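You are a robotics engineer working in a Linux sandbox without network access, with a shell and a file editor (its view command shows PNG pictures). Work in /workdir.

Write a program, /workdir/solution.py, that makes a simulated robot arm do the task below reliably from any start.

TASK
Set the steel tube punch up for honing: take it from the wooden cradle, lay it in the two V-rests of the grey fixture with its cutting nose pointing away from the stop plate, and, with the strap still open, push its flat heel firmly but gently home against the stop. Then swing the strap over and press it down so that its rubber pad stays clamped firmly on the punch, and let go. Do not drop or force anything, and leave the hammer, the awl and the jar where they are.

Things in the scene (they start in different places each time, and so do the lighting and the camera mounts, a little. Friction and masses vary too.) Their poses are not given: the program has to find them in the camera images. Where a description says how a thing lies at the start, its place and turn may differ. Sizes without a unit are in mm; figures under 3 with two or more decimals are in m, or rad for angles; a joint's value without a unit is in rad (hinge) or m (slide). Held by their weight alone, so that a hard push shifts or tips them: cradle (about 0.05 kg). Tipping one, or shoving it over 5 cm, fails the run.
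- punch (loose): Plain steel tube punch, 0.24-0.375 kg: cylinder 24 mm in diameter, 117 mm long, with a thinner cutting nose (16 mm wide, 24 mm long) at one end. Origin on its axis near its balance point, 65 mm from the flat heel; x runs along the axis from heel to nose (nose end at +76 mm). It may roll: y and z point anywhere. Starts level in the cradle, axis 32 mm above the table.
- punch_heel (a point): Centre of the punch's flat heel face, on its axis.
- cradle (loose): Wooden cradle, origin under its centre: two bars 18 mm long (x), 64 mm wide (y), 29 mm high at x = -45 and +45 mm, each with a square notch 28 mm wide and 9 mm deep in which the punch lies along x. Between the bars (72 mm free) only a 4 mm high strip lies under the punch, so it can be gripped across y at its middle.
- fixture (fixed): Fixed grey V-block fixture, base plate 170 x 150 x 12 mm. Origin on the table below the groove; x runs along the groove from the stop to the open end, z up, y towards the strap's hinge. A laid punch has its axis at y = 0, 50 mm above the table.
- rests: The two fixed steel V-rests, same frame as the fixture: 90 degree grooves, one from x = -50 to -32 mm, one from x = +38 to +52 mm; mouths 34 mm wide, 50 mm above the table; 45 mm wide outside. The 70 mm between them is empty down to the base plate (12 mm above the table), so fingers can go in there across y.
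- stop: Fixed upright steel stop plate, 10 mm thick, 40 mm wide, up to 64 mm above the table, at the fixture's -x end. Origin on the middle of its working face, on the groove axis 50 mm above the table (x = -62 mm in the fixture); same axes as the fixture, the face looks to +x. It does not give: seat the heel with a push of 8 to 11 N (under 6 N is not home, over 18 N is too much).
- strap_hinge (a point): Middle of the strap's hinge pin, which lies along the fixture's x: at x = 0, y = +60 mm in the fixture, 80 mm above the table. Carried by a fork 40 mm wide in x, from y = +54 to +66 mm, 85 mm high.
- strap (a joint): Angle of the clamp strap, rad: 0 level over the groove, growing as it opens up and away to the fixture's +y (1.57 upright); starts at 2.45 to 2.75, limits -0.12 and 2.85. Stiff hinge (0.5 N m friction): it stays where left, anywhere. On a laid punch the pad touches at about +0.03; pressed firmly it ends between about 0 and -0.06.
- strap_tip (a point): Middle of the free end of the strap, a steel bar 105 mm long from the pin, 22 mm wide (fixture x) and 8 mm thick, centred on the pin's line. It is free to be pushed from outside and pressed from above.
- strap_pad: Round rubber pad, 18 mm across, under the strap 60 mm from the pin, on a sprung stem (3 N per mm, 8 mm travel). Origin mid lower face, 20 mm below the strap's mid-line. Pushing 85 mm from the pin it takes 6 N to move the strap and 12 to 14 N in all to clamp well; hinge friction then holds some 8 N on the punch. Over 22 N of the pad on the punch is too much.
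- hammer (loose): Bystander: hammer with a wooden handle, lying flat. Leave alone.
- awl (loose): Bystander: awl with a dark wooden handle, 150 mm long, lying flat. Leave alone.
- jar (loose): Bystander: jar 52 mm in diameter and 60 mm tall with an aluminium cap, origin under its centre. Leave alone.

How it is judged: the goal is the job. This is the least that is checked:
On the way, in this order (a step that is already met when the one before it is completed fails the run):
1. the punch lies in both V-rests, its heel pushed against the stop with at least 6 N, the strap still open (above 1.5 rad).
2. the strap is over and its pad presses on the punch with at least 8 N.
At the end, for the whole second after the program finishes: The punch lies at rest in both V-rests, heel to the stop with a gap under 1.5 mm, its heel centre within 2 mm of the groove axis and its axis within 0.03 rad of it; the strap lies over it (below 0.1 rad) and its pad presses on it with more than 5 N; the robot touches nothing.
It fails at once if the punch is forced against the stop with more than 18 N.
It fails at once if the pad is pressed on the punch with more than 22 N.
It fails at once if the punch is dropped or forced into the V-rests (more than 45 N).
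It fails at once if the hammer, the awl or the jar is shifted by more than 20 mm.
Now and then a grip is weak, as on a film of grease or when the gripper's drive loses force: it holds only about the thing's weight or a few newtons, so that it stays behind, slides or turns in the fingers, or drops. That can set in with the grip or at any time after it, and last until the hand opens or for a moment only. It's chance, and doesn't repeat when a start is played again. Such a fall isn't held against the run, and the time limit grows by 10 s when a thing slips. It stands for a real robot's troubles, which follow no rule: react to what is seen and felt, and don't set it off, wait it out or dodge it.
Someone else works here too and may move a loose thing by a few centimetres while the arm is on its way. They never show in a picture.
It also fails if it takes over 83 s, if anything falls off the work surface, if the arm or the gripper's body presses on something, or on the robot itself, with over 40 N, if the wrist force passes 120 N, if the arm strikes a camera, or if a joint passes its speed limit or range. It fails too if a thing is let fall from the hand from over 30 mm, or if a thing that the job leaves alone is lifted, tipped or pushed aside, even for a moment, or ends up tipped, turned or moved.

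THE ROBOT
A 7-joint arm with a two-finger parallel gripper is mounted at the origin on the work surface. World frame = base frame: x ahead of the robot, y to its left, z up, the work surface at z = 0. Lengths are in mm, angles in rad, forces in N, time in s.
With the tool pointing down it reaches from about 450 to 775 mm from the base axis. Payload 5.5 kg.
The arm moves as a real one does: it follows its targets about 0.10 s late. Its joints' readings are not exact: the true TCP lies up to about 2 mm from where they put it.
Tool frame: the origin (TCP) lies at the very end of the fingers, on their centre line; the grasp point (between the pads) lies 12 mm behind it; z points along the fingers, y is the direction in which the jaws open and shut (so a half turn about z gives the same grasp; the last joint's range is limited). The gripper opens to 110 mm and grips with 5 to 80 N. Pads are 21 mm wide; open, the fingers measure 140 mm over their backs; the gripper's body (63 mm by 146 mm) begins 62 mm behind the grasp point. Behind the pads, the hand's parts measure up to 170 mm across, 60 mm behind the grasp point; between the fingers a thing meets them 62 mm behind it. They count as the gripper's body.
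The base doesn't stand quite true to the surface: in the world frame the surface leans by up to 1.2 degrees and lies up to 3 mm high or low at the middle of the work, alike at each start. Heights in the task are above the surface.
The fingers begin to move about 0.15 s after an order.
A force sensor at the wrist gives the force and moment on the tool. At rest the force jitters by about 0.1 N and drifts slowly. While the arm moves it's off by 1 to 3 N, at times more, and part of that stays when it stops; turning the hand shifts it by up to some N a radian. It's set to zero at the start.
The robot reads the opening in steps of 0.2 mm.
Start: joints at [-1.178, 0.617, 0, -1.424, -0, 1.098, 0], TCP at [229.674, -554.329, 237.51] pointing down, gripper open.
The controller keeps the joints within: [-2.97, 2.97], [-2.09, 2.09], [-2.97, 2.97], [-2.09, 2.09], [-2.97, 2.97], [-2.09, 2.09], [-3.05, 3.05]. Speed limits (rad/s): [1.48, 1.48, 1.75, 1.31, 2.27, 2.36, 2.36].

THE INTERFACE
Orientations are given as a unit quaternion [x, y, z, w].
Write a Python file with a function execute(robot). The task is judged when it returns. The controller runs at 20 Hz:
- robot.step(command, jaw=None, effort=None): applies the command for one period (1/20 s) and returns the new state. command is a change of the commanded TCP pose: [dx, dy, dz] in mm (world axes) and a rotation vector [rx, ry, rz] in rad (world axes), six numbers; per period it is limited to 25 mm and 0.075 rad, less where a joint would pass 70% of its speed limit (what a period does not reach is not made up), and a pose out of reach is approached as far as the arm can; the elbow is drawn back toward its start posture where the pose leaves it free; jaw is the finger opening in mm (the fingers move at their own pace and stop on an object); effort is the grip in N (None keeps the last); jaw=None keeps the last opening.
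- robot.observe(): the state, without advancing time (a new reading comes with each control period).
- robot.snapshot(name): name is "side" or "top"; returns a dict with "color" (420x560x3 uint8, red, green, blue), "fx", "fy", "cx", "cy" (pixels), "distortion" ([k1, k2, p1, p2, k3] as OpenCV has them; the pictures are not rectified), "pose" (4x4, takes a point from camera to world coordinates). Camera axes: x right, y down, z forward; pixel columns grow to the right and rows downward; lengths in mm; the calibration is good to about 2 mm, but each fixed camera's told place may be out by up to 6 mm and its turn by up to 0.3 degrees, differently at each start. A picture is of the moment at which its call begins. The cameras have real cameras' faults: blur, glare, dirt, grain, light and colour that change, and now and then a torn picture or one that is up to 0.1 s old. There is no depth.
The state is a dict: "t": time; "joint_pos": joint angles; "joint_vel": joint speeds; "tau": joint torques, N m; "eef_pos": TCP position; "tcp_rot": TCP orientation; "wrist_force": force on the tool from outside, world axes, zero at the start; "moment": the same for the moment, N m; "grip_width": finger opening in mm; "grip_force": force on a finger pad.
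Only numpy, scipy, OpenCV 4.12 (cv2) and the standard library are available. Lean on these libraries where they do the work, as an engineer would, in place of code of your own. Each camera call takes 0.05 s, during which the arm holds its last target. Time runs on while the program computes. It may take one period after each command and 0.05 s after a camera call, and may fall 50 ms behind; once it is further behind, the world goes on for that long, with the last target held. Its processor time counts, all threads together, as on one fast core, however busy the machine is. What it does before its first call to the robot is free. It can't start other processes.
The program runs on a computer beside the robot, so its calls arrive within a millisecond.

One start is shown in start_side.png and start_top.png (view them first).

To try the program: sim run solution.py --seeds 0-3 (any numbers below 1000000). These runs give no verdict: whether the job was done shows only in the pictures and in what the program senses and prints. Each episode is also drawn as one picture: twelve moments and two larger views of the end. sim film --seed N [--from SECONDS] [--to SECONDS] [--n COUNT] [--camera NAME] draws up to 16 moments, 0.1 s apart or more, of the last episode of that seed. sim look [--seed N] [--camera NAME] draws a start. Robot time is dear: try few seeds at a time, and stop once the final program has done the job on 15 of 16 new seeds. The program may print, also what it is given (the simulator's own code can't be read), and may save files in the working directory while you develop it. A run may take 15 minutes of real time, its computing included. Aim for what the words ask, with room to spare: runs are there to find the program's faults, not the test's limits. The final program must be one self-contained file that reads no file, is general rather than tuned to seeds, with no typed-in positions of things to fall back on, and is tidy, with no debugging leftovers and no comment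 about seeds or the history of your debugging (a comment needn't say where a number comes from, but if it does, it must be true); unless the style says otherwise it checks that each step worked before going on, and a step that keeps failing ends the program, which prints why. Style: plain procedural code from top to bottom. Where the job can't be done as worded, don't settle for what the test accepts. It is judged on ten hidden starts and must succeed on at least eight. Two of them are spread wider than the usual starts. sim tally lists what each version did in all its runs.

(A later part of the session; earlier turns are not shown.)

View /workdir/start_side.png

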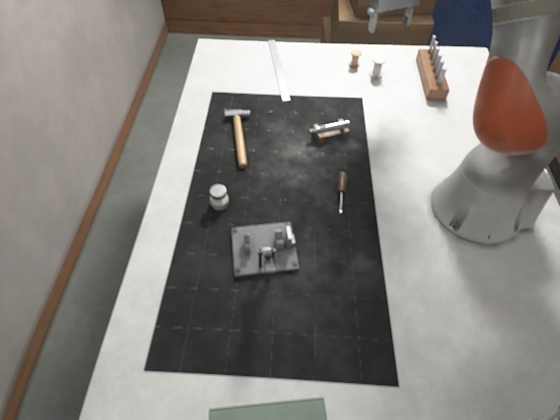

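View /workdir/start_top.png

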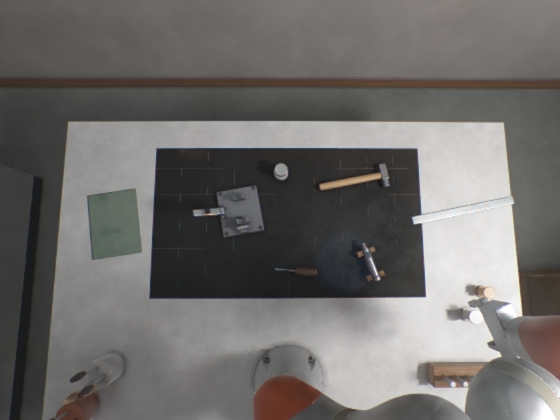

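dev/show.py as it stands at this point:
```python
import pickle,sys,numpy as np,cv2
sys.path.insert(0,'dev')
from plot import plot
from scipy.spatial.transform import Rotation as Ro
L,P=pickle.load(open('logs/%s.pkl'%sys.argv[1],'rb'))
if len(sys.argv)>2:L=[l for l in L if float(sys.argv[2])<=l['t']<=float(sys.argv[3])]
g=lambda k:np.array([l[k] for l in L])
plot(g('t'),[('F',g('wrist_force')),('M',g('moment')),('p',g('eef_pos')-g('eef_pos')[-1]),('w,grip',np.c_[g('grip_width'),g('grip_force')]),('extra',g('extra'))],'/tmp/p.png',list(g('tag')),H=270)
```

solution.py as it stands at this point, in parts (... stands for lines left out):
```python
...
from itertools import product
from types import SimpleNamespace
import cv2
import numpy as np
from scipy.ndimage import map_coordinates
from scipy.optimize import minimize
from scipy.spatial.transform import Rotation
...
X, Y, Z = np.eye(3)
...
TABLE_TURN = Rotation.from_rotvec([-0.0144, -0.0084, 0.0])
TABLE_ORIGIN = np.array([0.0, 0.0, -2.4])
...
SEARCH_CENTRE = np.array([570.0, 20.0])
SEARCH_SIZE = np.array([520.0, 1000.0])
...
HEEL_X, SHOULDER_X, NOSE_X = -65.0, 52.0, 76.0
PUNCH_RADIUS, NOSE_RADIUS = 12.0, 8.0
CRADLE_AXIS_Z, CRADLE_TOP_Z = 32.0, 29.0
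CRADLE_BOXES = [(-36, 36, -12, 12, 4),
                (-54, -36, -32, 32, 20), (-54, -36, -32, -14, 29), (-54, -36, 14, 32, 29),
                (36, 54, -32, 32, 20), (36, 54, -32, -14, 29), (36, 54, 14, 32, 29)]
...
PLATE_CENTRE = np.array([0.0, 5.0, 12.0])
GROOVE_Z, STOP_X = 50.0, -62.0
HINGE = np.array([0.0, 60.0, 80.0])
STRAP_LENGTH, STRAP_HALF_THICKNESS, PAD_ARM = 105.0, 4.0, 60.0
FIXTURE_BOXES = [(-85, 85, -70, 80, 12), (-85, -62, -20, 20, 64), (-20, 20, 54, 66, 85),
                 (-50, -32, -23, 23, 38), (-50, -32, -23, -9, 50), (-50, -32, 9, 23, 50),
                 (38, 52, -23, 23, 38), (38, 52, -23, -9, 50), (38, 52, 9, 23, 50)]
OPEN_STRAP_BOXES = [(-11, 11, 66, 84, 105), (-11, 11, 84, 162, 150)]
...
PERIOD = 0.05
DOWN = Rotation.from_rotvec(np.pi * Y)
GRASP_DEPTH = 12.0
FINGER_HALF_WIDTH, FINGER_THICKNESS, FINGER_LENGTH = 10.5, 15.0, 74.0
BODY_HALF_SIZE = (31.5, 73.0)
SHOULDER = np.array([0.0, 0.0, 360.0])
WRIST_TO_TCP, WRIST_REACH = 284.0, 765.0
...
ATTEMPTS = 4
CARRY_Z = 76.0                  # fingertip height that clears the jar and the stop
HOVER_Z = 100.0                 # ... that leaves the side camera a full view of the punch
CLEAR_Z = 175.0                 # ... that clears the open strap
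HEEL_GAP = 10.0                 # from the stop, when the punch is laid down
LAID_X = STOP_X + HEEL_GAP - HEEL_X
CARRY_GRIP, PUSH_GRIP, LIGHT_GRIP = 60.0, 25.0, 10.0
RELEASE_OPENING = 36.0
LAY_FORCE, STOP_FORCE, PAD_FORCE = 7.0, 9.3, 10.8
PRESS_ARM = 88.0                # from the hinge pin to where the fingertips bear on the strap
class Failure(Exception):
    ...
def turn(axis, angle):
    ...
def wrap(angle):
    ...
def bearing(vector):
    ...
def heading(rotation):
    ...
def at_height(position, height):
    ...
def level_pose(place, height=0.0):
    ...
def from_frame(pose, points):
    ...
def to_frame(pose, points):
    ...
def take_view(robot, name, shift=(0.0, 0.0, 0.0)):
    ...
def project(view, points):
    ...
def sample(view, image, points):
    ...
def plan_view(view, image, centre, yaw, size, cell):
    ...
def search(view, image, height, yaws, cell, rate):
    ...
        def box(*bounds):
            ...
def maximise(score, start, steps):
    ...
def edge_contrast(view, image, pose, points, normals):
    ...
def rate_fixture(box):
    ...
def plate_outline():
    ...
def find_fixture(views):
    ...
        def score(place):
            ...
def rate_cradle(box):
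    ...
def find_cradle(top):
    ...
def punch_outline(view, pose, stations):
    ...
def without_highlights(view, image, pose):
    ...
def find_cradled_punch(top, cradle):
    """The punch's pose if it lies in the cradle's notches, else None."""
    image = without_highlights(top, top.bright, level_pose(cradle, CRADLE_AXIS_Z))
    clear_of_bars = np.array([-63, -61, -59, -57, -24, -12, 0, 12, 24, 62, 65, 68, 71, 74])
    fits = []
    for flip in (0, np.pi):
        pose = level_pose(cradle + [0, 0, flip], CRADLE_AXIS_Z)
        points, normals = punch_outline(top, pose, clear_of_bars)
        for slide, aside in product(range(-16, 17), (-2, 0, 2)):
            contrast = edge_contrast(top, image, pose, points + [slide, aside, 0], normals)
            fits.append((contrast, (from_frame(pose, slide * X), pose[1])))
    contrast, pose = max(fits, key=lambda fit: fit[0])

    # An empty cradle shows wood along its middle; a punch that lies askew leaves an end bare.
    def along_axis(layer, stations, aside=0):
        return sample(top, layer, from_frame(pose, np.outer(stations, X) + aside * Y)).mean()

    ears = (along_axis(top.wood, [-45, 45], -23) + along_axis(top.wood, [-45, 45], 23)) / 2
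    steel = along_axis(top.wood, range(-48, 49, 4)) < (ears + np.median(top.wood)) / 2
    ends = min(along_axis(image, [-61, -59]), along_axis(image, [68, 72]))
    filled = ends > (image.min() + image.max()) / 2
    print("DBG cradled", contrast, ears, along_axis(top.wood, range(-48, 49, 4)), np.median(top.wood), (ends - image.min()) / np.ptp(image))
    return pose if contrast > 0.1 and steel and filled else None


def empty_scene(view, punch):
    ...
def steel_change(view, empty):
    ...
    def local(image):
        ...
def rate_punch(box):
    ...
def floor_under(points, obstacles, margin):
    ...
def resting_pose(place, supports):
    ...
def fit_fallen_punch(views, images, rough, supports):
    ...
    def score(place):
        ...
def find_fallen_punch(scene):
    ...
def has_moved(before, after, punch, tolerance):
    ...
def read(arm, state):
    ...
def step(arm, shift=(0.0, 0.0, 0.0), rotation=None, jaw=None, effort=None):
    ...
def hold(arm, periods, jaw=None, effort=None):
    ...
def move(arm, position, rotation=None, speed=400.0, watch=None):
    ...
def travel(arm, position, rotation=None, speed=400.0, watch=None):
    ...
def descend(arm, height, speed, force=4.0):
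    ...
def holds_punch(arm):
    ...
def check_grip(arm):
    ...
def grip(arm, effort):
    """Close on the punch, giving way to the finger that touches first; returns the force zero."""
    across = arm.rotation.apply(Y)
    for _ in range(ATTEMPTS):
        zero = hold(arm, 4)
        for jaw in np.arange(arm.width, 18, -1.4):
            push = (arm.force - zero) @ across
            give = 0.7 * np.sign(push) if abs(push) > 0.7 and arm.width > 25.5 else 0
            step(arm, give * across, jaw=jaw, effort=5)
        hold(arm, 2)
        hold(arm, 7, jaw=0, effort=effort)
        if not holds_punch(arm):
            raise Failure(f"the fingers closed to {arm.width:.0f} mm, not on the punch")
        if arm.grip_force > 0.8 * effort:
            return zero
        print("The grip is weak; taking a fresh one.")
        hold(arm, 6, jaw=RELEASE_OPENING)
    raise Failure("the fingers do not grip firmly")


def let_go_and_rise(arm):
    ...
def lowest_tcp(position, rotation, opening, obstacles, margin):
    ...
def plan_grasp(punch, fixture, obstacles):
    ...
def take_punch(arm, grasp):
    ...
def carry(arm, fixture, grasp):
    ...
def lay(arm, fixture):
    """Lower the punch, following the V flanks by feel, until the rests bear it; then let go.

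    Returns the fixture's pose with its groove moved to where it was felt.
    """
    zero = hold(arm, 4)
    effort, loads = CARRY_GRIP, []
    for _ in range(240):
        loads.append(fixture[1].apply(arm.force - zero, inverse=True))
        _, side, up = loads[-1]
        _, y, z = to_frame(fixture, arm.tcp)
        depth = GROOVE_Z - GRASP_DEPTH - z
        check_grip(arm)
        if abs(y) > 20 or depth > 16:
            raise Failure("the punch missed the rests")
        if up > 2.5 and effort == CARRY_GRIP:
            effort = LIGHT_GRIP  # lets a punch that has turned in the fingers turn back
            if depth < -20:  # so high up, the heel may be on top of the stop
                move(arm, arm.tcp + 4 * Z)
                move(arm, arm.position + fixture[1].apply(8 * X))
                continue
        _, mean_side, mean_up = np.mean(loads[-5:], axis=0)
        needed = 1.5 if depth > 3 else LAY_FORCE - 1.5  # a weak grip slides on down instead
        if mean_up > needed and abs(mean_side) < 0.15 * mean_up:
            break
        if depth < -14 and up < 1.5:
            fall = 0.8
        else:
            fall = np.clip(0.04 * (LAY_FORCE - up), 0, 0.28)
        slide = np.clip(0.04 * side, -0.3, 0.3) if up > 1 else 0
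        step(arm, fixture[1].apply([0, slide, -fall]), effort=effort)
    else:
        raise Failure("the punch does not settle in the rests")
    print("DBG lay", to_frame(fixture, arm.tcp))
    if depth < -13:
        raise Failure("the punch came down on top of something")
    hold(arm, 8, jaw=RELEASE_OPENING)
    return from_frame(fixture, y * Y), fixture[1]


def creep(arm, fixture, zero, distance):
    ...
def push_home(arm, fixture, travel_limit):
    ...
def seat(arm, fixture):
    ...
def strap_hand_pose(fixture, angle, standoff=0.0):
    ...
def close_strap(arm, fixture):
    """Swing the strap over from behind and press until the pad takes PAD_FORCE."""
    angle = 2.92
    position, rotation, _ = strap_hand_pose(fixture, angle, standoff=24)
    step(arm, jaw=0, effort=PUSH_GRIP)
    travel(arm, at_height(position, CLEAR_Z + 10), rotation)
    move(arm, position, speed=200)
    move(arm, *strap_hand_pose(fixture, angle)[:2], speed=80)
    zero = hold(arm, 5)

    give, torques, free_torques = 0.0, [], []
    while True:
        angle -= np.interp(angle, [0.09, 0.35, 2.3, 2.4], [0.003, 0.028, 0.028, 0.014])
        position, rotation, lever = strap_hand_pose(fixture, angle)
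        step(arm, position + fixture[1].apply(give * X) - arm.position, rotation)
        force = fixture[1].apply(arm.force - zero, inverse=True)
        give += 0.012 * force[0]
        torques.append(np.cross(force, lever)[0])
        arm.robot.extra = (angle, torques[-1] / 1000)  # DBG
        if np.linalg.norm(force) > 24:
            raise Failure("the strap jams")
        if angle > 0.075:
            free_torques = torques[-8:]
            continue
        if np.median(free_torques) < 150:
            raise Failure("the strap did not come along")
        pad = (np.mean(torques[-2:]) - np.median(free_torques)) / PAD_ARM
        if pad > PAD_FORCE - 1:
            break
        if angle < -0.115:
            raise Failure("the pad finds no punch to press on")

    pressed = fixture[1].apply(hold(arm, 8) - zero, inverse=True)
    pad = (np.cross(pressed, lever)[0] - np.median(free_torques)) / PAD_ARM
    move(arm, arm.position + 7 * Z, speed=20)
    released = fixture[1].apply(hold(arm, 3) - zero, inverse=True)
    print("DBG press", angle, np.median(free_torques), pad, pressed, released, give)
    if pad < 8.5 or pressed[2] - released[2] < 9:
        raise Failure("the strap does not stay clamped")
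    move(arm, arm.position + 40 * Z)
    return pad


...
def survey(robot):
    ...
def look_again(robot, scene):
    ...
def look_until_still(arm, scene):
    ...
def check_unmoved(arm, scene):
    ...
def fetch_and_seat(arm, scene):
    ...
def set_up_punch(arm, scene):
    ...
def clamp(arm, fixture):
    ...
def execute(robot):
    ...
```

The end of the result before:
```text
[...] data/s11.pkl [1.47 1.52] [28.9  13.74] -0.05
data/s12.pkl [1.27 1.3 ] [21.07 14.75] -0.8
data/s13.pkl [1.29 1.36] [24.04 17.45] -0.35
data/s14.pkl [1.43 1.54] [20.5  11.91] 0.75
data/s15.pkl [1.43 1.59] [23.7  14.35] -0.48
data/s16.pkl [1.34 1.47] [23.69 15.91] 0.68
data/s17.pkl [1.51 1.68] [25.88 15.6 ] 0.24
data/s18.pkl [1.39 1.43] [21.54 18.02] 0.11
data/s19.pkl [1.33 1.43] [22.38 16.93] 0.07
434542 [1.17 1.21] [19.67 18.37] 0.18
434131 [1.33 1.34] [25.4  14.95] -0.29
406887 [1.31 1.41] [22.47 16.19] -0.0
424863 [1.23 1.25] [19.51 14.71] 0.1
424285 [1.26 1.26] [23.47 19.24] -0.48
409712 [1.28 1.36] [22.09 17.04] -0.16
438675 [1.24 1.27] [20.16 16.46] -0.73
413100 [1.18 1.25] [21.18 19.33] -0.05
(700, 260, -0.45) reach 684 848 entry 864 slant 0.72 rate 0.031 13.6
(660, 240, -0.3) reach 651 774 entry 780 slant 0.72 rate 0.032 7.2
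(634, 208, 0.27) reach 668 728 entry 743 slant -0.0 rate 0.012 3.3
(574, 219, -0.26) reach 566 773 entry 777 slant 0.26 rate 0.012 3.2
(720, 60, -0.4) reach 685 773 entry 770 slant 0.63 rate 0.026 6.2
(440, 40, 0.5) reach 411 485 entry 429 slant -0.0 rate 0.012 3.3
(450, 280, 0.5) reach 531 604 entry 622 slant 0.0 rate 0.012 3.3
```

```bash
cd /workdir; python3 - <<'E'
s=open('solution.py').read()
def rep(a,b):
    global s
    assert s.count(a)==1,a
    s=s.replace(a,b)
rep('clear_of_bars = np.array([-63, -61, -59, -57, -24, -12, 0, 12, 24, 62, 65, 68, 71, 74])','beyond_bars = np.array([-63, -61, -59, -57, 62, 65, 68, 71, 74])')
rep('pose, clear_of_bars)','pose, beyond_bars)')
rep('range(-16, 17), (-2, 0, 2))','range(-16, 17), (-3, -1.5, 0, 1.5, 3))')
rep('0, 0.28)','0, 0.18)')
rep('arm.grip_force > 0.8 * effort','arm.grip_force > 0.9 * effort')
rep('    move(arm, position, speed=200)\n','    travel(arm, position, rotation, speed=200)\n')
rep('for _ in range(240):','for _ in range(260):')
open('dev/dbg.py','w').write(s)
s=''.join(l for l in s.splitlines(True) if 'DBG' not in l)
open('solution.py','w').write(s)
E
(cat dev/dbg.py dev/wrap.py; echo "WRIST_REACH=715.0") > dev/t.py; sim run dev/t.py --seeds 0 | grep -vE "drawn|cradled"; python3 dev/show.py 419878 22 50; awk 'length>100{print FILENAME": "FNR}' solution.py; cat solution.py
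```

View /tmp/p.png

```text
seed 0: ran (39.93 s, 0.28 s of it while the program computed)
  peaks (forces smoothed over 0.04 s; joint_speed as a share of its limit): {'wrist_N': 12.61, 'joint_speed': 0.51}
  printed:
    DBG fixture [578.86 217.04   0.  ] -0.2895577079263384 [-3.75  1.66  0.  ]
    DBG plan [ 588.6  -204.58   32.  ] [-0.07  0.    0.  ] 0 56 [ 588.6  -204.58   20.  ] [ 588.6  -204.58   20.  ]
    DBG moved 0.9861892461776733 0.0
    DBG moved 0.7927931547164917 0.0
    DBG gave [-0.05 -0.7  -0.  ]
    DBG weight 3.836604022324835 23.220000000000002
    DBG lay [13.02 -3.43 41.33]
    DBG push [ 4.17  0.01 38.11] 1.6826036882423192 10.139408665720085 [10.56 -0.25  1.1 ]
    The heel was pushed home with 9.5 N.
    DBG press -0.0384768905164523 405.44969455779085 11.38751534831034 [-1.16 -0.48 12.36] [-0.19  0.08 -0.37] -0.5949601272153382
    Done: the punch is home and the pad was pressed on it with about 11 N.
    /workdir/logs/419878.pkl
1 run
solution.py: 304
solution.py: 375
"""Lay the tube punch in the V-rests, seat its heel on the stop and clamp it with the strap.

The cameras find the fixture and the punch to a few millimetres; the wrist force does the rest.
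Units are mm, rad, N and s. Everything is in the table frame, whose z is the height above the
work surface. A pose is a pair (position, scipy Rotation).
"""
from itertools import product
from types import SimpleNamespace

import cv2
import numpy as np
from scipy.ndimage import map_coordinates
from scipy.optimize import minimize
from scipy.spatial.transform import Rotation

cv2.setNumThreads(1)

X, Y, Z = np.eye(3)

# Lean and height of the work surface in the robot's base frame, measured by touch.
TABLE_TURN = Rotation.from_rotvec([-0.0144, -0.0084, 0.0])
TABLE_ORIGIN = np.array([0.0, 0.0, -2.4])

# The part of the table that is searched in the pictures.
SEARCH_CENTRE = np.array([570.0, 20.0])
SEARCH_SIZE = np.array([520.0, 1000.0])

# The punch and the cradle, in their own frames. Boxes are (x0, x1, y0, y1, top).
HEEL_X, SHOULDER_X, NOSE_X = -65.0, 52.0, 76.0
PUNCH_RADIUS, NOSE_RADIUS = 12.0, 8.0
CRADLE_AXIS_Z, CRADLE_TOP_Z = 32.0, 29.0
CRADLE_BOXES = [(-36, 36, -12, 12, 4),
                (-54, -36, -32, 32, 20), (-54, -36, -32, -14, 29), (-54, -36, 14, 32, 29),
                (36, 54, -32, 32, 20), (36, 54, -32, -14, 29), (36, 54, 14, 32, 29)]

# The fixture, in its own frame.
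PLATE_CENTRE = np.array([0.0, 5.0, 12.0])
GROOVE_Z, STOP_X = 50.0, -62.0
HINGE = np.array([0.0, 60.0, 80.0])
STRAP_LENGTH, STRAP_HALF_THICKNESS, PAD_ARM = 105.0, 4.0, 60.0
FIXTURE_BOXES = [(-85, 85, -70, 80, 12), (-85, -62, -20, 20, 64), (-20, 20, 54, 66, 85),
                 (-50, -32, -23, 23, 38), (-50, -32, -23, -9, 50), (-50, -32, 9, 23, 50),
                 (38, 52, -23, 23, 38), (38, 52, -23, -9, 50), (38, 52, 9, 23, 50)]
OPEN_STRAP_BOXES = [(-11, 11, 66, 84, 105), (-11, 11, 84, 162, 150)]

# The arm and the hand.
PERIOD = 0.05
DOWN = Rotation.from_rotvec(np.pi * Y)
GRASP_DEPTH = 12.0
FINGER_HALF_WIDTH, FINGER_THICKNESS, FINGER_LENGTH = 10.5, 15.0, 74.0
BODY_HALF_SIZE = (31.5, 73.0)
SHOULDER = np.array([0.0, 0.0, 360.0])
WRIST_TO_TCP, WRIST_REACH = 284.0, 765.0

# How the job is done.
ATTEMPTS = 4
CARRY_Z = 76.0                  # fingertip height that clears the jar and the stop
HOVER_Z = 100.0                 # ... that leaves the side camera a full view of the punch
CLEAR_Z = 175.0                 # ... that clears the open strap
HEEL_GAP = 10.0                 # from the stop, when the punch is laid down
LAID_X = STOP_X + HEEL_GAP - HEEL_X
CARRY_GRIP, PUSH_GRIP, LIGHT_GRIP = 60.0, 25.0, 10.0
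RELEASE_OPENING = 36.0
LAY_FORCE, STOP_FORCE, PAD_FORCE = 7.0, 9.3, 10.8
PRESS_ARM = 88.0                # from the hinge pin to where the fingertips bear on the strap


class Failure(Exception):
    """A step did not work; the message says why."""


def turn(axis, angle):
    return Rotation.from_rotvec(axis * angle)


def wrap(angle):
    return (angle + np.pi) % (2 * np.pi) - np.pi


def bearing(vector):
    return np.arctan2(vector[1], vector[0])


def heading(rotation):
    return bearing(rotation.apply(X))


def at_height(position, height):
    return np.array([position[0], position[1], height])


def level_pose(place, height=0.0):
    """The pose for a place (x, y, yaw)."""
    return at_height(place, height), turn(Z, place[2])


def from_frame(pose, points):
    return pose[0] + pose[1].apply(points)


def to_frame(pose, points):
    return pose[1].apply(points - pose[0], inverse=True)


# ---------------------------------------------------------------------------------- pictures

def take_view(robot, name, shift=(0.0, 0.0, 0.0)):
    """Median of three pictures, which drops a torn one, with the camera's place moved by shift."""
    shots = [robot.snapshot(name) for _ in range(3)]
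    a, b, c = (shot["color"] for shot in shots)
    median = np.maximum(np.minimum(a, b), np.minimum(np.maximum(a, b), c))
    colour = cv2.GaussianBlur(median.astype(np.float32), (0, 0), 0.6)
    grey = cv2.cvtColor(colour, cv2.COLOR_RGB2GRAY)
    shot = shots[0]
    return SimpleNamespace(
        bright=np.log(grey + 20),
        wood=(colour[..., 0] - colour[..., 2]) / (grey + 30),
        matrix=np.array([[shot["fx"], 0, shot["cx"]], [0, shot["fy"], shot["cy"]], [0, 0, 1]]),
        distortion=np.array(shot["distortion"], float),
        axes=TABLE_TURN.inv().as_matrix() @ shot["pose"][:3, :3],
        eye=to_frame((TABLE_ORIGIN, TABLE_TURN), shot["pose"][:3, 3]) + shift)


def project(view, points):
    local = (points - view.eye) @ view.axes
    return cv2.projectPoints(local, np.zeros(3), np.zeros(3), view.matrix, view.distortion)[0][:, 0]


def sample(view, image, points):
    return map_coordinates(image, project(view, points).T[::-1], order=1, mode="nearest")


def plan_view(view, image, centre, yaw, size, cell):
    """The picture redrawn on the level plane through centre; columns run along yaw."""
    columns, rows = (int(side / cell) | 1 for side in size)
    along, across = cell * turn(Z, yaw).apply([X, Y])
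    corner = centre - along * (columns // 2) - across * (rows // 2)
    homography = view.axes.T @ np.column_stack([along, across, corner - view.eye])
    maps = cv2.initUndistortRectifyMap(view.matrix, view.distortion, np.linalg.inv(homography),
                                       np.eye(3), (columns, rows), cv2.CV_32FC1)
    return cv2.remap(image, *maps, cv2.INTER_LINEAR, borderMode=cv2.BORDER_REPLICATE)


def search(view, image, height, yaws, cell, rate):
    """Best (x, y, yaw) and its score for a shape that rate() scores from means over boxes."""
    centre = at_height(SEARCH_CENTRE, height)
    margin = int(170 / cell)
    best_score, best = -np.inf, None
    for yaw in yaws:
        axes = turn(Z, yaw).as_matrix()[:2, :2]
        size = np.abs(axes.T) @ SEARCH_SIZE + 2 * margin * cell
        sums = cv2.integral(plan_view(view, image, centre, yaw, size, cell), sdepth=cv2.CV_32F)
        rows, columns = np.array(sums.shape) - 1 - 2 * margin

        def box(*bounds):
            x0, x1, y0, y1 = (margin + int(np.floor(bound / cell)) + 1 for bound in bounds)
            band = sums[y1:y1 + rows] - sums[y0:y0 + rows]
            return (band[:, x1:x1 + columns] - band[:, x0:x0 + columns]) / ((x1 - x0) * (y1 - y0))

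        along = cell * (np.arange(columns) - columns // 2)
        across = cell * (np.arange(rows) - rows // 2)[:, None]
        dx, dy = (axis[0] * along + axis[1] * across for axis in axes)
        inside = (np.abs(dx) < SEARCH_SIZE[0] / 2) & (np.abs(dy) < SEARCH_SIZE[1] / 2)
        _, score, _, (column, row) = cv2.minMaxLoc(rate(box), inside.astype(np.uint8))
        if score > best_score:
            best_score = score
            best = np.append(SEARCH_CENTRE + [dx[row, column], dy[row, column]], yaw)
    return best, best_score


def maximise(score, start, steps):
    """Local maximum of score and its value; steps are the parameters' scales."""
    count = len(start)
    result = minimize(lambda u: -score(start + u * steps), np.zeros(count), method="Nelder-Mead",
                      options={"initial_simplex": np.vstack([np.zeros(count), np.eye(count)]),
                               "xatol": 0.05, "fatol": 1e-3, "maxfev": 200})
    return start + result.x * steps, -result.fun


def edge_contrast(view, image, pose, points, normals):
    """Mean rise of the image from just outside an outline to just inside it."""
    probes = from_frame(pose, np.vstack([points - 3 * normals, points + 3 * normals]))
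    inside, outside = sample(view, image, probes).reshape(2, -1)
    return np.mean(inside - outside)


# ---------------------------------------------------------------------------- finding things

def rate_fixture(box):
    """A plate brighter than the mat on all four sides, with the open strap jutting out to +y."""
    plate = box(-80, 80, -65, 75)
    around = np.maximum.reduce([box(-108, -92, -65, 75), box(92, 108, -65, 75),
                                box(-80, 80, -93, -77), box(-80, -35, 87, 103),
                                box(35, 80, 87, 103)])
    strap = box(-15, 25, 95, 150) - np.maximum(box(-65, -35, 95, 150), box(45, 75, 95, 150))
    return plate - around + 0.4 * np.minimum(strap, 0.5)


def plate_outline():
    """Points on the base plate's top edge that the strap does not hide, and their normals."""
    pairs = [(PLATE_CENTRE + normal * out + tangent * half * u, normal)
             for normal, tangent, out, half in [(X, Y, 85, 75), (-X, Y, 85, 75),
                                                (Y, X, 75, 85), (-Y, X, 75, 85)]
             for u in np.linspace(-0.85, 0.85, 24) if normal[1] < 1 or abs(half * u) > 32]
    return np.array(pairs).transpose(1, 0, 2)


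def find_fixture(views):
    """The fixture's pose, averaged over both cameras, and the shift that makes each agree."""
    top = views["top"]
    rough, _ = search(top, top.bright, PLATE_CENTRE[2], np.arange(-np.pi, np.pi, 0.1), 6,
                      rate_fixture)
    outline = plate_outline()
    places = {}
    for name, view in views.items():
        def score(place):
            return edge_contrast(view, view.bright, level_pose(place), *outline)

        grid = [rough + [dx, dy, 0] for dx, dy in product(range(-18, 19, 6), repeat=2)]
        places[name], contrast = maximise(score, max(grid, key=score), np.array([3, 3, 0.04]))
        if contrast < 0.1:
            raise Failure(f"the {name} camera does not show the fixture")
    if np.any(np.abs(places["top"] - places["side"]) > [28, 28, 0.05]):
        raise Failure("the cameras disagree about the fixture")
    mean = (places["top"] + places["side"]) / 2
    return level_pose(mean), {name: at_height(mean - place, 0) for name, place in places.items()}


def rate_cradle(box):
    """Four wooden ears with no wood between or beyond them."""
    ears = [box(x - 8, x + 8, y - 8, y + 8) for x, y in product((-45, 45), (-23, 23))]
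    gaps = [box(-25, 25, 18, 34), box(-25, 25, -34, -18),
            box(-76, -60, -32, 32), box(60, 76, -32, 32)]
    return (np.minimum.reduce(ears) + sum(ears) / 4) / 2 - np.maximum.reduce(gaps)


def find_cradle(top):
    """The cradle's place (x, y, yaw up to a half turn), or None."""
    rough, score = search(top, top.wood, CRADLE_TOP_Z, np.arange(0, np.pi, 0.1), 4, rate_cradle)
    if score < 0.08:
        return None
    spread = range(-8, 9, 4)
    ears = np.array([(x + dx, y + dy, CRADLE_TOP_Z)
                     for x, y, dx, dy in product((-45, 45), (-23, 23), spread, spread)])
    return maximise(lambda place: sample(top, top.wood, from_frame(level_pose(place), ears)).mean(),
                    rough, np.array([2, 2, 0.04]))[0]


def punch_outline(view, pose, stations):
    """Outline points and normals of the punch as this camera sees it, at given stations in x."""
    side = np.cross(to_frame(pose, view.eye), X)
    side /= np.linalg.norm(side)
    radii = np.where(stations > SHOULDER_X, NOSE_RADIUS, PUNCH_RADIUS) - 0.5
    pairs = [(x * X + sign * radius * side, sign * side)
             for x, radius in zip(stations, radii) for sign in (-1, 1)]
    pairs += [(HEEL_X * X + u * side, -X) for u in np.linspace(-9, 9, 7)]
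    pairs += [(NOSE_X * X + u * side, X) for u in np.linspace(-5, 5, 5)]
    return np.array(pairs).transpose(1, 0, 2)


def without_highlights(view, image, pose):
    """The picture clipped to the range between the punch's surroundings and its duller parts."""
    body = list(product(range(-54, 55, 6), (-6, -2, 2, 6), [0]))
    around = list(product((-75, -20, -10, 0, 10, 20, 75), (-26, -20, 20, 26), [0]))
    high = np.percentile(sample(view, image, from_frame(pose, body)), 35)
    low = np.percentile(sample(view, image, from_frame(pose, around)), 60)
    return np.clip(image, low, max(high, low))


def find_cradled_punch(top, cradle):
    """The punch's pose if it lies in the cradle's notches, else None."""
    image = without_highlights(top, top.bright, level_pose(cradle, CRADLE_AXIS_Z))
    beyond_bars = np.array([-63, -61, -59, -57, 62, 65, 68, 71, 74])
    fits = []
    for flip in (0, np.pi):
        pose = level_pose(cradle + [0, 0, flip], CRADLE_AXIS_Z)
        points, normals = punch_outline(top, pose, beyond_bars)
        for slide, aside in product(range(-16, 17), (-3, -1.5, 0, 1.5, 3)):
            contrast = edge_contrast(top, image, pose, points + [slide, aside, 0], normals)
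            fits.append((contrast, (from_frame(pose, slide * X), pose[1])))
    contrast, pose = max(fits, key=lambda fit: fit[0])

    # An empty cradle shows wood along its middle; a punch that lies askew leaves an end bare.
    def along_axis(layer, stations, aside=0):
        return sample(top, layer, from_frame(pose, np.outer(stations, X) + aside * Y)).mean()

    ears = (along_axis(top.wood, [-45, 45], -23) + along_axis(top.wood, [-45, 45], 23)) / 2
    steel = along_axis(top.wood, range(-48, 49, 4)) < (ears + np.median(top.wood)) / 2
    ends = min(along_axis(image, [-61, -59]), along_axis(image, [68, 72]))
    filled = ends > (image.min() + image.max()) / 2
    return pose if contrast > 0.1 and steel and filled else None


def empty_scene(view, punch):
    """The view's brightness with the punch and its cradle painted out."""
    corners = from_frame(punch, list(product((-80, 90), (-42, 42), (-CRADLE_AXIS_Z, 16))))
    mask = np.zeros(view.bright.shape, np.uint8)
    cv2.fillConvexPoly(mask, cv2.convexHull(project(view, corners).round().astype(np.int32)), 1)
    rim = cv2.dilate(mask, np.ones((7, 7), np.uint8)) > mask
    return np.where(mask, np.median(view.bright[rim]), view.bright)


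def steel_change(view, empty):
    """How much brighter each pixel is than in the empty scene, less wood and broad light changes."""
    def local(image):
        small = cv2.resize(image, None, fx=1 / 8, fy=1 / 8, interpolation=cv2.INTER_AREA)
        return image - cv2.resize(cv2.medianBlur(small, 5), image.shape[::-1])

    not_wood = np.clip((0.26 - local(view.wood)) / 0.14, 0, 1)
< truncated lines 328-543 >
...p to grip it.

    A punch that lies against something is first swept clear between the open fingers.
    """
    yaw = heading(punch[1])
    half_turn = min((0, np.pi), key=lambda half: max(
        abs(wrap(bearing(pose[0]) - heading(pose[1]) - half)) for pose in (punch, fixture)))
    hand = turn(Z, half_turn) * DOWN
    # A fallen punch's tilt is only roughly known, so the hand goes half way to meet it.
    rotation = turn(Z, yaw) * turn(Y, -np.arcsin(punch[1].apply(X)[2]) / 2) * hand
    plans = []
    for margin in (6, 2):
        for station, opening, sweep in product((0, -7, -14, -21, -28), (56, 44, 36),
                                               (0, -30, 30, -45, 45)):
            on_axis = from_frame(punch, station * X)
            entry = on_axis + rotation.apply(GRASP_DEPTH * Z)
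            final = entry + turn(Z, yaw).apply(sweep * Y)
            ideal = entry[2]
            for place in (entry, final):
                place[2] = max(ideal, lowest_tcp(place, rotation, opening, obstacles, margin))
            if entry[2] < on_axis[2] + 7 and final[2] < min(on_axis[2] - 6, entry[2] + 0.1):
                cost = final[2] - ideal - 0.15 * station - 0.3 * opening + 0.3 * abs(sweep)
                plans.append(SimpleNamespace(cost=cost, station=station, opening=opening, hand=hand,
                                             entry=entry, final=final, rotation=rotation))
        if plans:
            return min(plans, key=lambda plan: plan.cost)
    raise Failure("the punch lies where the fingers cannot get at it")


def take_punch(arm, grasp):
    """From above the punch: go down around it, grip it and check that its weight comes along."""
    if not descend(arm, grasp.entry[2], 16) and arm.tcp[2] > grasp.entry[2] + 7:
        raise Failure("a finger landed on something beside the punch")
    if np.linalg.norm(grasp.final - grasp.entry) > 1:
        move(arm, at_height(grasp.final, arm.position[2]), speed=35)
        descend(arm, grasp.final[2], 10)
    zero = grip(arm, CARRY_GRIP)
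    move(arm, arm.position + 16 * Z, speed=40, watch=check_grip)
    weight = (zero - hold(arm, 5))[2]
    check_grip(arm)
    if weight < 1.2:
        raise Failure("the punch stayed behind")


# ----------------------------------------------------------------------- laying and seating it

def carry(arm, fixture, grasp):
    """Bring the punch over the rests, low unless it has to pass the hinge or the strap."""
    rotation = fixture[1] * grasp.hand
    swing = (rotation * arm.rotation.inv()).magnitude()
    low = to_frame(fixture, arm.position)[1] + NOSE_X * swing < 30 and arm.position[2] < CARRY_Z
    height = CARRY_Z if low else CLEAR_Z
    over = from_frame(fixture, (LAID_X + grasp.station) * X)
    move(arm, at_height(arm.position, height), watch=check_grip)
    travel(arm, at_height(over, height), rotation, speed=300, watch=check_grip)
    if not low:
        move(arm, at_height(over, CARRY_Z), watch=check_grip)


def lay(arm, fixture):
    """Lower the punch, following the V flanks by feel, until the rests bear it; then let go.

    Returns the fixture's pose with its groove moved to where it was felt.
    """
    zero = hold(arm, 4)
    effort, loads = CARRY_GRIP, []
    for _ in range(260):
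        loads.append(fixture[1].apply(arm.force - zero, inverse=True))
        _, side, up = loads[-1]
        _, y, z = to_frame(fixture, arm.tcp)
        depth = GROOVE_Z - GRASP_DEPTH - z
        check_grip(arm)
        if abs(y) > 20 or depth > 16:
            raise Failure("the punch missed the rests")
        if up > 2.5 and effort == CARRY_GRIP:
            effort = LIGHT_GRIP  # lets a punch that has turned in the fingers turn back
            if depth < -20:  # so high up, the heel may be on top of the stop
                move(arm, arm.tcp + 4 * Z)
                move(arm, arm.position + fixture[1].apply(8 * X))
                continue
        _, mean_side, mean_up = np.mean(loads[-5:], axis=0)
        needed = 1.5 if depth > 3 else LAY_FORCE - 1.5  # a weak grip slides on down instead
        if mean_up > needed and abs(mean_side) < 0.15 * mean_up:
            break
        if depth < -14 and up < 1.5:
            fall = 0.8
        else:
            fall = np.clip(0.04 * (LAY_FORCE - up), 0, 0.18)
        slide = np.clip(0.04 * side, -0.3, 0.3) if up > 1 else 0
        step(arm, fixture[1].apply([0, slide, -fall]), effort=effort)
    else:
        raise Failure("the punch does not settle in the rests")
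    if depth < -13:
        raise Failure("the punch came down on top of something")
    hold(arm, 8, jaw=RELEASE_OPENING)
    return from_frame(fixture, y * Y), fixture[1]


def creep(arm, fixture, zero, distance):
    """One step toward the stop, yielding sideways and bearing lightly down into the rests."""
    _, side, up = fixture[1].apply(arm.force - zero, inverse=True)
    step(arm, fixture[1].apply([-distance, 0.01 * side, 0.018 * (up - 1.5)]))


def push_home(arm, fixture, travel_limit):
    """Grip the laid punch and push it along the groove until the stop takes STOP_FORCE.

    Returns the force on the stop, or None if the grip gave way, and whether the stop was felt.
    """
    zero = grip(arm, PUSH_GRIP)
    for _ in range(6):
        creep(arm, fixture, zero, 0)
    sliding, friction, free_limit = [], 1.2, 4.0
    gone, met_at = 0.0, None
    while gone < travel_limit and (met_at is None or gone < met_at + 3):
        back = fixture[1].apply(arm.force - zero, inverse=True)[0]
        if back < free_limit:
            met_at = None
            sliding.append(back)
            if len(sliding) > 15:
                friction = np.median(sliding[5:])
                free_limit = friction + 1.2
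        elif met_at is None:
            met_at = gone
        rests_share = 0.6 * friction  # the rests' friction partly relaxes once the punch stands
        missing = STOP_FORCE + rests_share - back
        if missing < 0.3:
            force = fixture[1].apply(hold(arm, 6) - zero, inverse=True)[0] - rests_share
            return (force if force > 8.3 else None), True
        if arm.grip_force < 0.7 * PUSH_GRIP:
            break
        distance = min(0.02 * missing + 0.01, 0.16)
        gone += distance
        creep(arm, fixture, zero, distance)
    return None, met_at is not None


def seat(arm, fixture):
    """Seat the heel of the laid punch on the stop and leave the open hand above it."""
    travel_limit = 2 * HEEL_GAP
    for _ in range(ATTEMPTS + 1):
        move(arm, from_frame(fixture, [LAID_X, 0, GROOVE_Z - GRASP_DEPTH]), speed=50)
        force, felt = push_home(arm, fixture, travel_limit)
        hold(arm, 7, jaw=RELEASE_OPENING)
        if force:
            print(f"The heel was pushed home with {force:.1f} N.")
            move(arm, at_height(arm.position, CLEAR_Z))
            return
        print("The heel is not home yet; taking a fresh grip.")
        travel_limit = HEEL_GAP / 2 if felt else 2 * HEEL_GAP
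    raise Failure("the heel cannot be pushed home")


# ------------------------------------------------------------------------- closing the strap

def strap_hand_pose(fixture, angle, standoff=0.0):
    """Pose of the shut hand when it bears on the strap at this angle, and the lever from the pin.

    While the strap leans back, its end rides on the side of the fingers. Past that the fingertips'
    front edge bears on its back, the hand tipping forward so that no other edge touches.
    """
    lean = np.interp(angle, [0.2, 1.6], [-0.26, 0.35])
    along, outward = turn(X, -angle).apply([-Y, Z])
    parallel = np.pi / 2 + lean
    if angle > parallel:
        lever = STRAP_LENGTH * along + STRAP_HALF_THICKNESS * outward
        overlap = np.interp(angle, [parallel, 2.9], [STRAP_LENGTH - PRESS_ARM, 30])
    else:
        lever = PRESS_ARM * along + STRAP_HALF_THICKNESS * outward
        overlap = 0
    contact = from_frame(fixture, HINGE + lever + standoff * Y)
    leaning = fixture[1] * turn(X, -lean)

    # Where the arm is short of reach, the hand also leans toward the base, about the pushing face.
    slants = np.linspace(0, 0.8, 17)
    toward_base = -np.sign(leaning.apply(X) @ contact)
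    ups = leaning.apply(np.column_stack([toward_base * np.sin(slants), 0 * slants, np.cos(slants)]))
    reach = np.linalg.norm(contact + (WRIST_TO_TCP - overlap) * ups - SHOULDER, axis=1)
    slant = toward_base * np.interp(-WRIST_REACH, -np.minimum.accumulate(reach), slants)
    leaning = leaning * turn(Y, slant)

    quarter = np.copysign(np.pi / 2, wrap(bearing(fixture[0]) - heading(fixture[1])))
    position = contact + leaning.apply([0, FINGER_HALF_WIDTH, -overlap])
    return position, leaning * turn(Z, quarter) * DOWN, lever


def close_strap(arm, fixture):
    """Swing the strap over from behind and press until the pad takes PAD_FORCE."""
    angle = 2.92
    position, rotation, _ = strap_hand_pose(fixture, angle, standoff=24)
    step(arm, jaw=0, effort=PUSH_GRIP)
    travel(arm, at_height(position, CLEAR_Z + 10), rotation)
    travel(arm, position, rotation, speed=200)
    move(arm, *strap_hand_pose(fixture, angle)[:2], speed=80)
    zero = hold(arm, 5)

    give, torques, free_torques = 0.0, [], []
    while True:
        angle -= np.interp(angle, [0.09, 0.35, 2.3, 2.4], [0.003, 0.028, 0.028, 0.014])
        position, rotation, lever = strap_hand_pose(fixture, angle)
        step(arm, position + fixture[1].apply(give * X) - arm.position, rotation)
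        force = fixture[1].apply(arm.force - zero, inverse=True)
        give += 0.012 * force[0]
        torques.append(np.cross(force, lever)[0])
        if np.linalg.norm(force) > 24:
            raise Failure("the strap jams")
        if angle > 0.075:
            free_torques = torques[-8:]
            continue
        if np.median(free_torques) < 150:
            raise Failure("the strap did not come along")
        pad = (np.mean(torques[-2:]) - np.median(free_torques)) / PAD_ARM
        if pad > PAD_FORCE - 1:
            break
        if angle < -0.115:
            raise Failure("the pad finds no punch to press on")

    pressed = fixture[1].apply(hold(arm, 8) - zero, inverse=True)
    pad = (np.cross(pressed, lever)[0] - np.median(free_torques)) / PAD_ARM
    move(arm, arm.position + 7 * Z, speed=20)
    released = fixture[1].apply(hold(arm, 3) - zero, inverse=True)
    if pad < 8.5 or pressed[2] - released[2] < 9:
        raise Failure("the strap does not stay clamped")
    move(arm, arm.position + 40 * Z)
    return pad


# ------------------------------------------------------------------------------------ the job

def survey(robot):
    """Find the fixture and the cradled punch in the untouched scene."""
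    for _ in range(ATTEMPTS):
        try:
            views = {name: take_view(robot, name) for name in ("top", "side")}
            fixture, shifts = find_fixture(views)
            for name, view in views.items():
                view.eye = view.eye + shifts[name]
            cradle = find_cradle(views["top"])
            punch = None if cradle is None else find_cradled_punch(views["top"], cradle)
            if punch is None:
                raise Failure("no punch is seen in the cradle")
            empty = {name: empty_scene(view, punch) for name, view in views.items()}
            return SimpleNamespace(fixture=fixture, shifts=shifts, empty=empty, views=views,
                                   cradle=cradle, punch=punch, nose=punch[1].apply(X))
        except Failure as failure:
            print(f"Looking again: {failure}.")
    raise Failure("the scene cannot be made out")


def look_again(robot, scene):
    """Update the scene with where the cradle and the punch are now."""
    scene.views = {name: take_view(robot, name, shift) for name, shift in scene.shifts.items()}
    cradle = find_cradle(scene.views["top"])
    punch = None
    if cradle is not None:
        scene.cradle = cradle
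        punch = find_cradled_punch(scene.views["top"], cradle)
    scene.punch = punch or find_fallen_punch(scene)


def look_until_still(arm, scene):
    """Look again, and go on looking while the punch rolls."""
    for _ in range(8):
        look_again(arm.robot, scene)
        hold(arm, 6)
        later = take_view(arm.robot, "top", scene.shifts["top"])
        if not has_moved(scene.views["top"], later, scene.punch, tolerance=1.5):
            return
    raise Failure("the punch does not come to rest")


def check_unmoved(arm, scene):
    later = take_view(arm.robot, "side", scene.shifts["side"])
    if has_moved(scene.views["side"], later, scene.punch, tolerance=5):
        raise Failure("the punch has moved")


def fetch_and_seat(arm, scene):
    """Take the punch from where it was seen and seat it; returns the fixture's pose as felt."""
    fixture, punch = scene.fixture, scene.punch
    obstacles = [(fixture, FIXTURE_BOXES + OPEN_STRAP_BOXES),
                 (level_pose(scene.cradle), CRADLE_BOXES)]
    grasp = plan_grasp(punch, fixture, obstacles)
    step(arm, jaw=grasp.opening)
    in_the_open = to_frame(fixture, punch[0])[1] < -130
    travel(arm, at_height(grasp.entry, HOVER_Z if in_the_open else CLEAR_Z), grasp.rotation)
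    check_unmoved(arm, scene)
    move(arm, grasp.entry + 32 * Z)
    if in_the_open:  # nearer to the side camera the lowered hand would hide the punch
        check_unmoved(arm, scene)
    take_punch(arm, grasp)
    try:
        carry(arm, fixture, grasp)
    finally:
        scene.nose = (arm.attitude * grasp.hand.inv()).apply(X)
    fixture = lay(arm, fixture)
    seat(arm, fixture)
    return fixture


def set_up_punch(arm, scene):
    """Get the punch seated, looking afresh from the start pose after each mishap."""
    lookout = arm.position, arm.rotation
    for attempt in range(ATTEMPTS + 1):
        try:
            if attempt:
                travel(arm, *lookout, speed=500)
                look_until_still(arm, scene)
            return fetch_and_seat(arm, scene)
        except Failure as failure:
            print(f"Attempt {attempt + 1} at the punch: {failure}.")
            let_go_and_rise(arm)
    raise Failure("the punch could not be seated")


def clamp(arm, fixture):
    """Close the strap, starting over from behind it if that fails; returns the pad's force."""
    for attempt in range(2):
        try:
            return close_strap(arm, fixture)
        except Failure as failure:
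            print(f"Attempt {attempt + 1} at the strap: {failure}.")
            move(arm, at_height(arm.position, CLEAR_Z + 30))
    raise Failure("the strap could not be clamped")


def execute(robot):
    arm = SimpleNamespace(robot=robot)
    read(arm, robot.observe())
    arm.position, arm.rotation = arm.tcp, arm.attitude
    try:
        scene = survey(robot)
        fixture = set_up_punch(arm, scene)
        pad = clamp(arm, fixture)
    except Failure as failure:
        print(f"Stopped: {failure}.")
        return
    print(f"Done: the punch is home and the pad was pressed on it with about {pad:.0f} N.")
```

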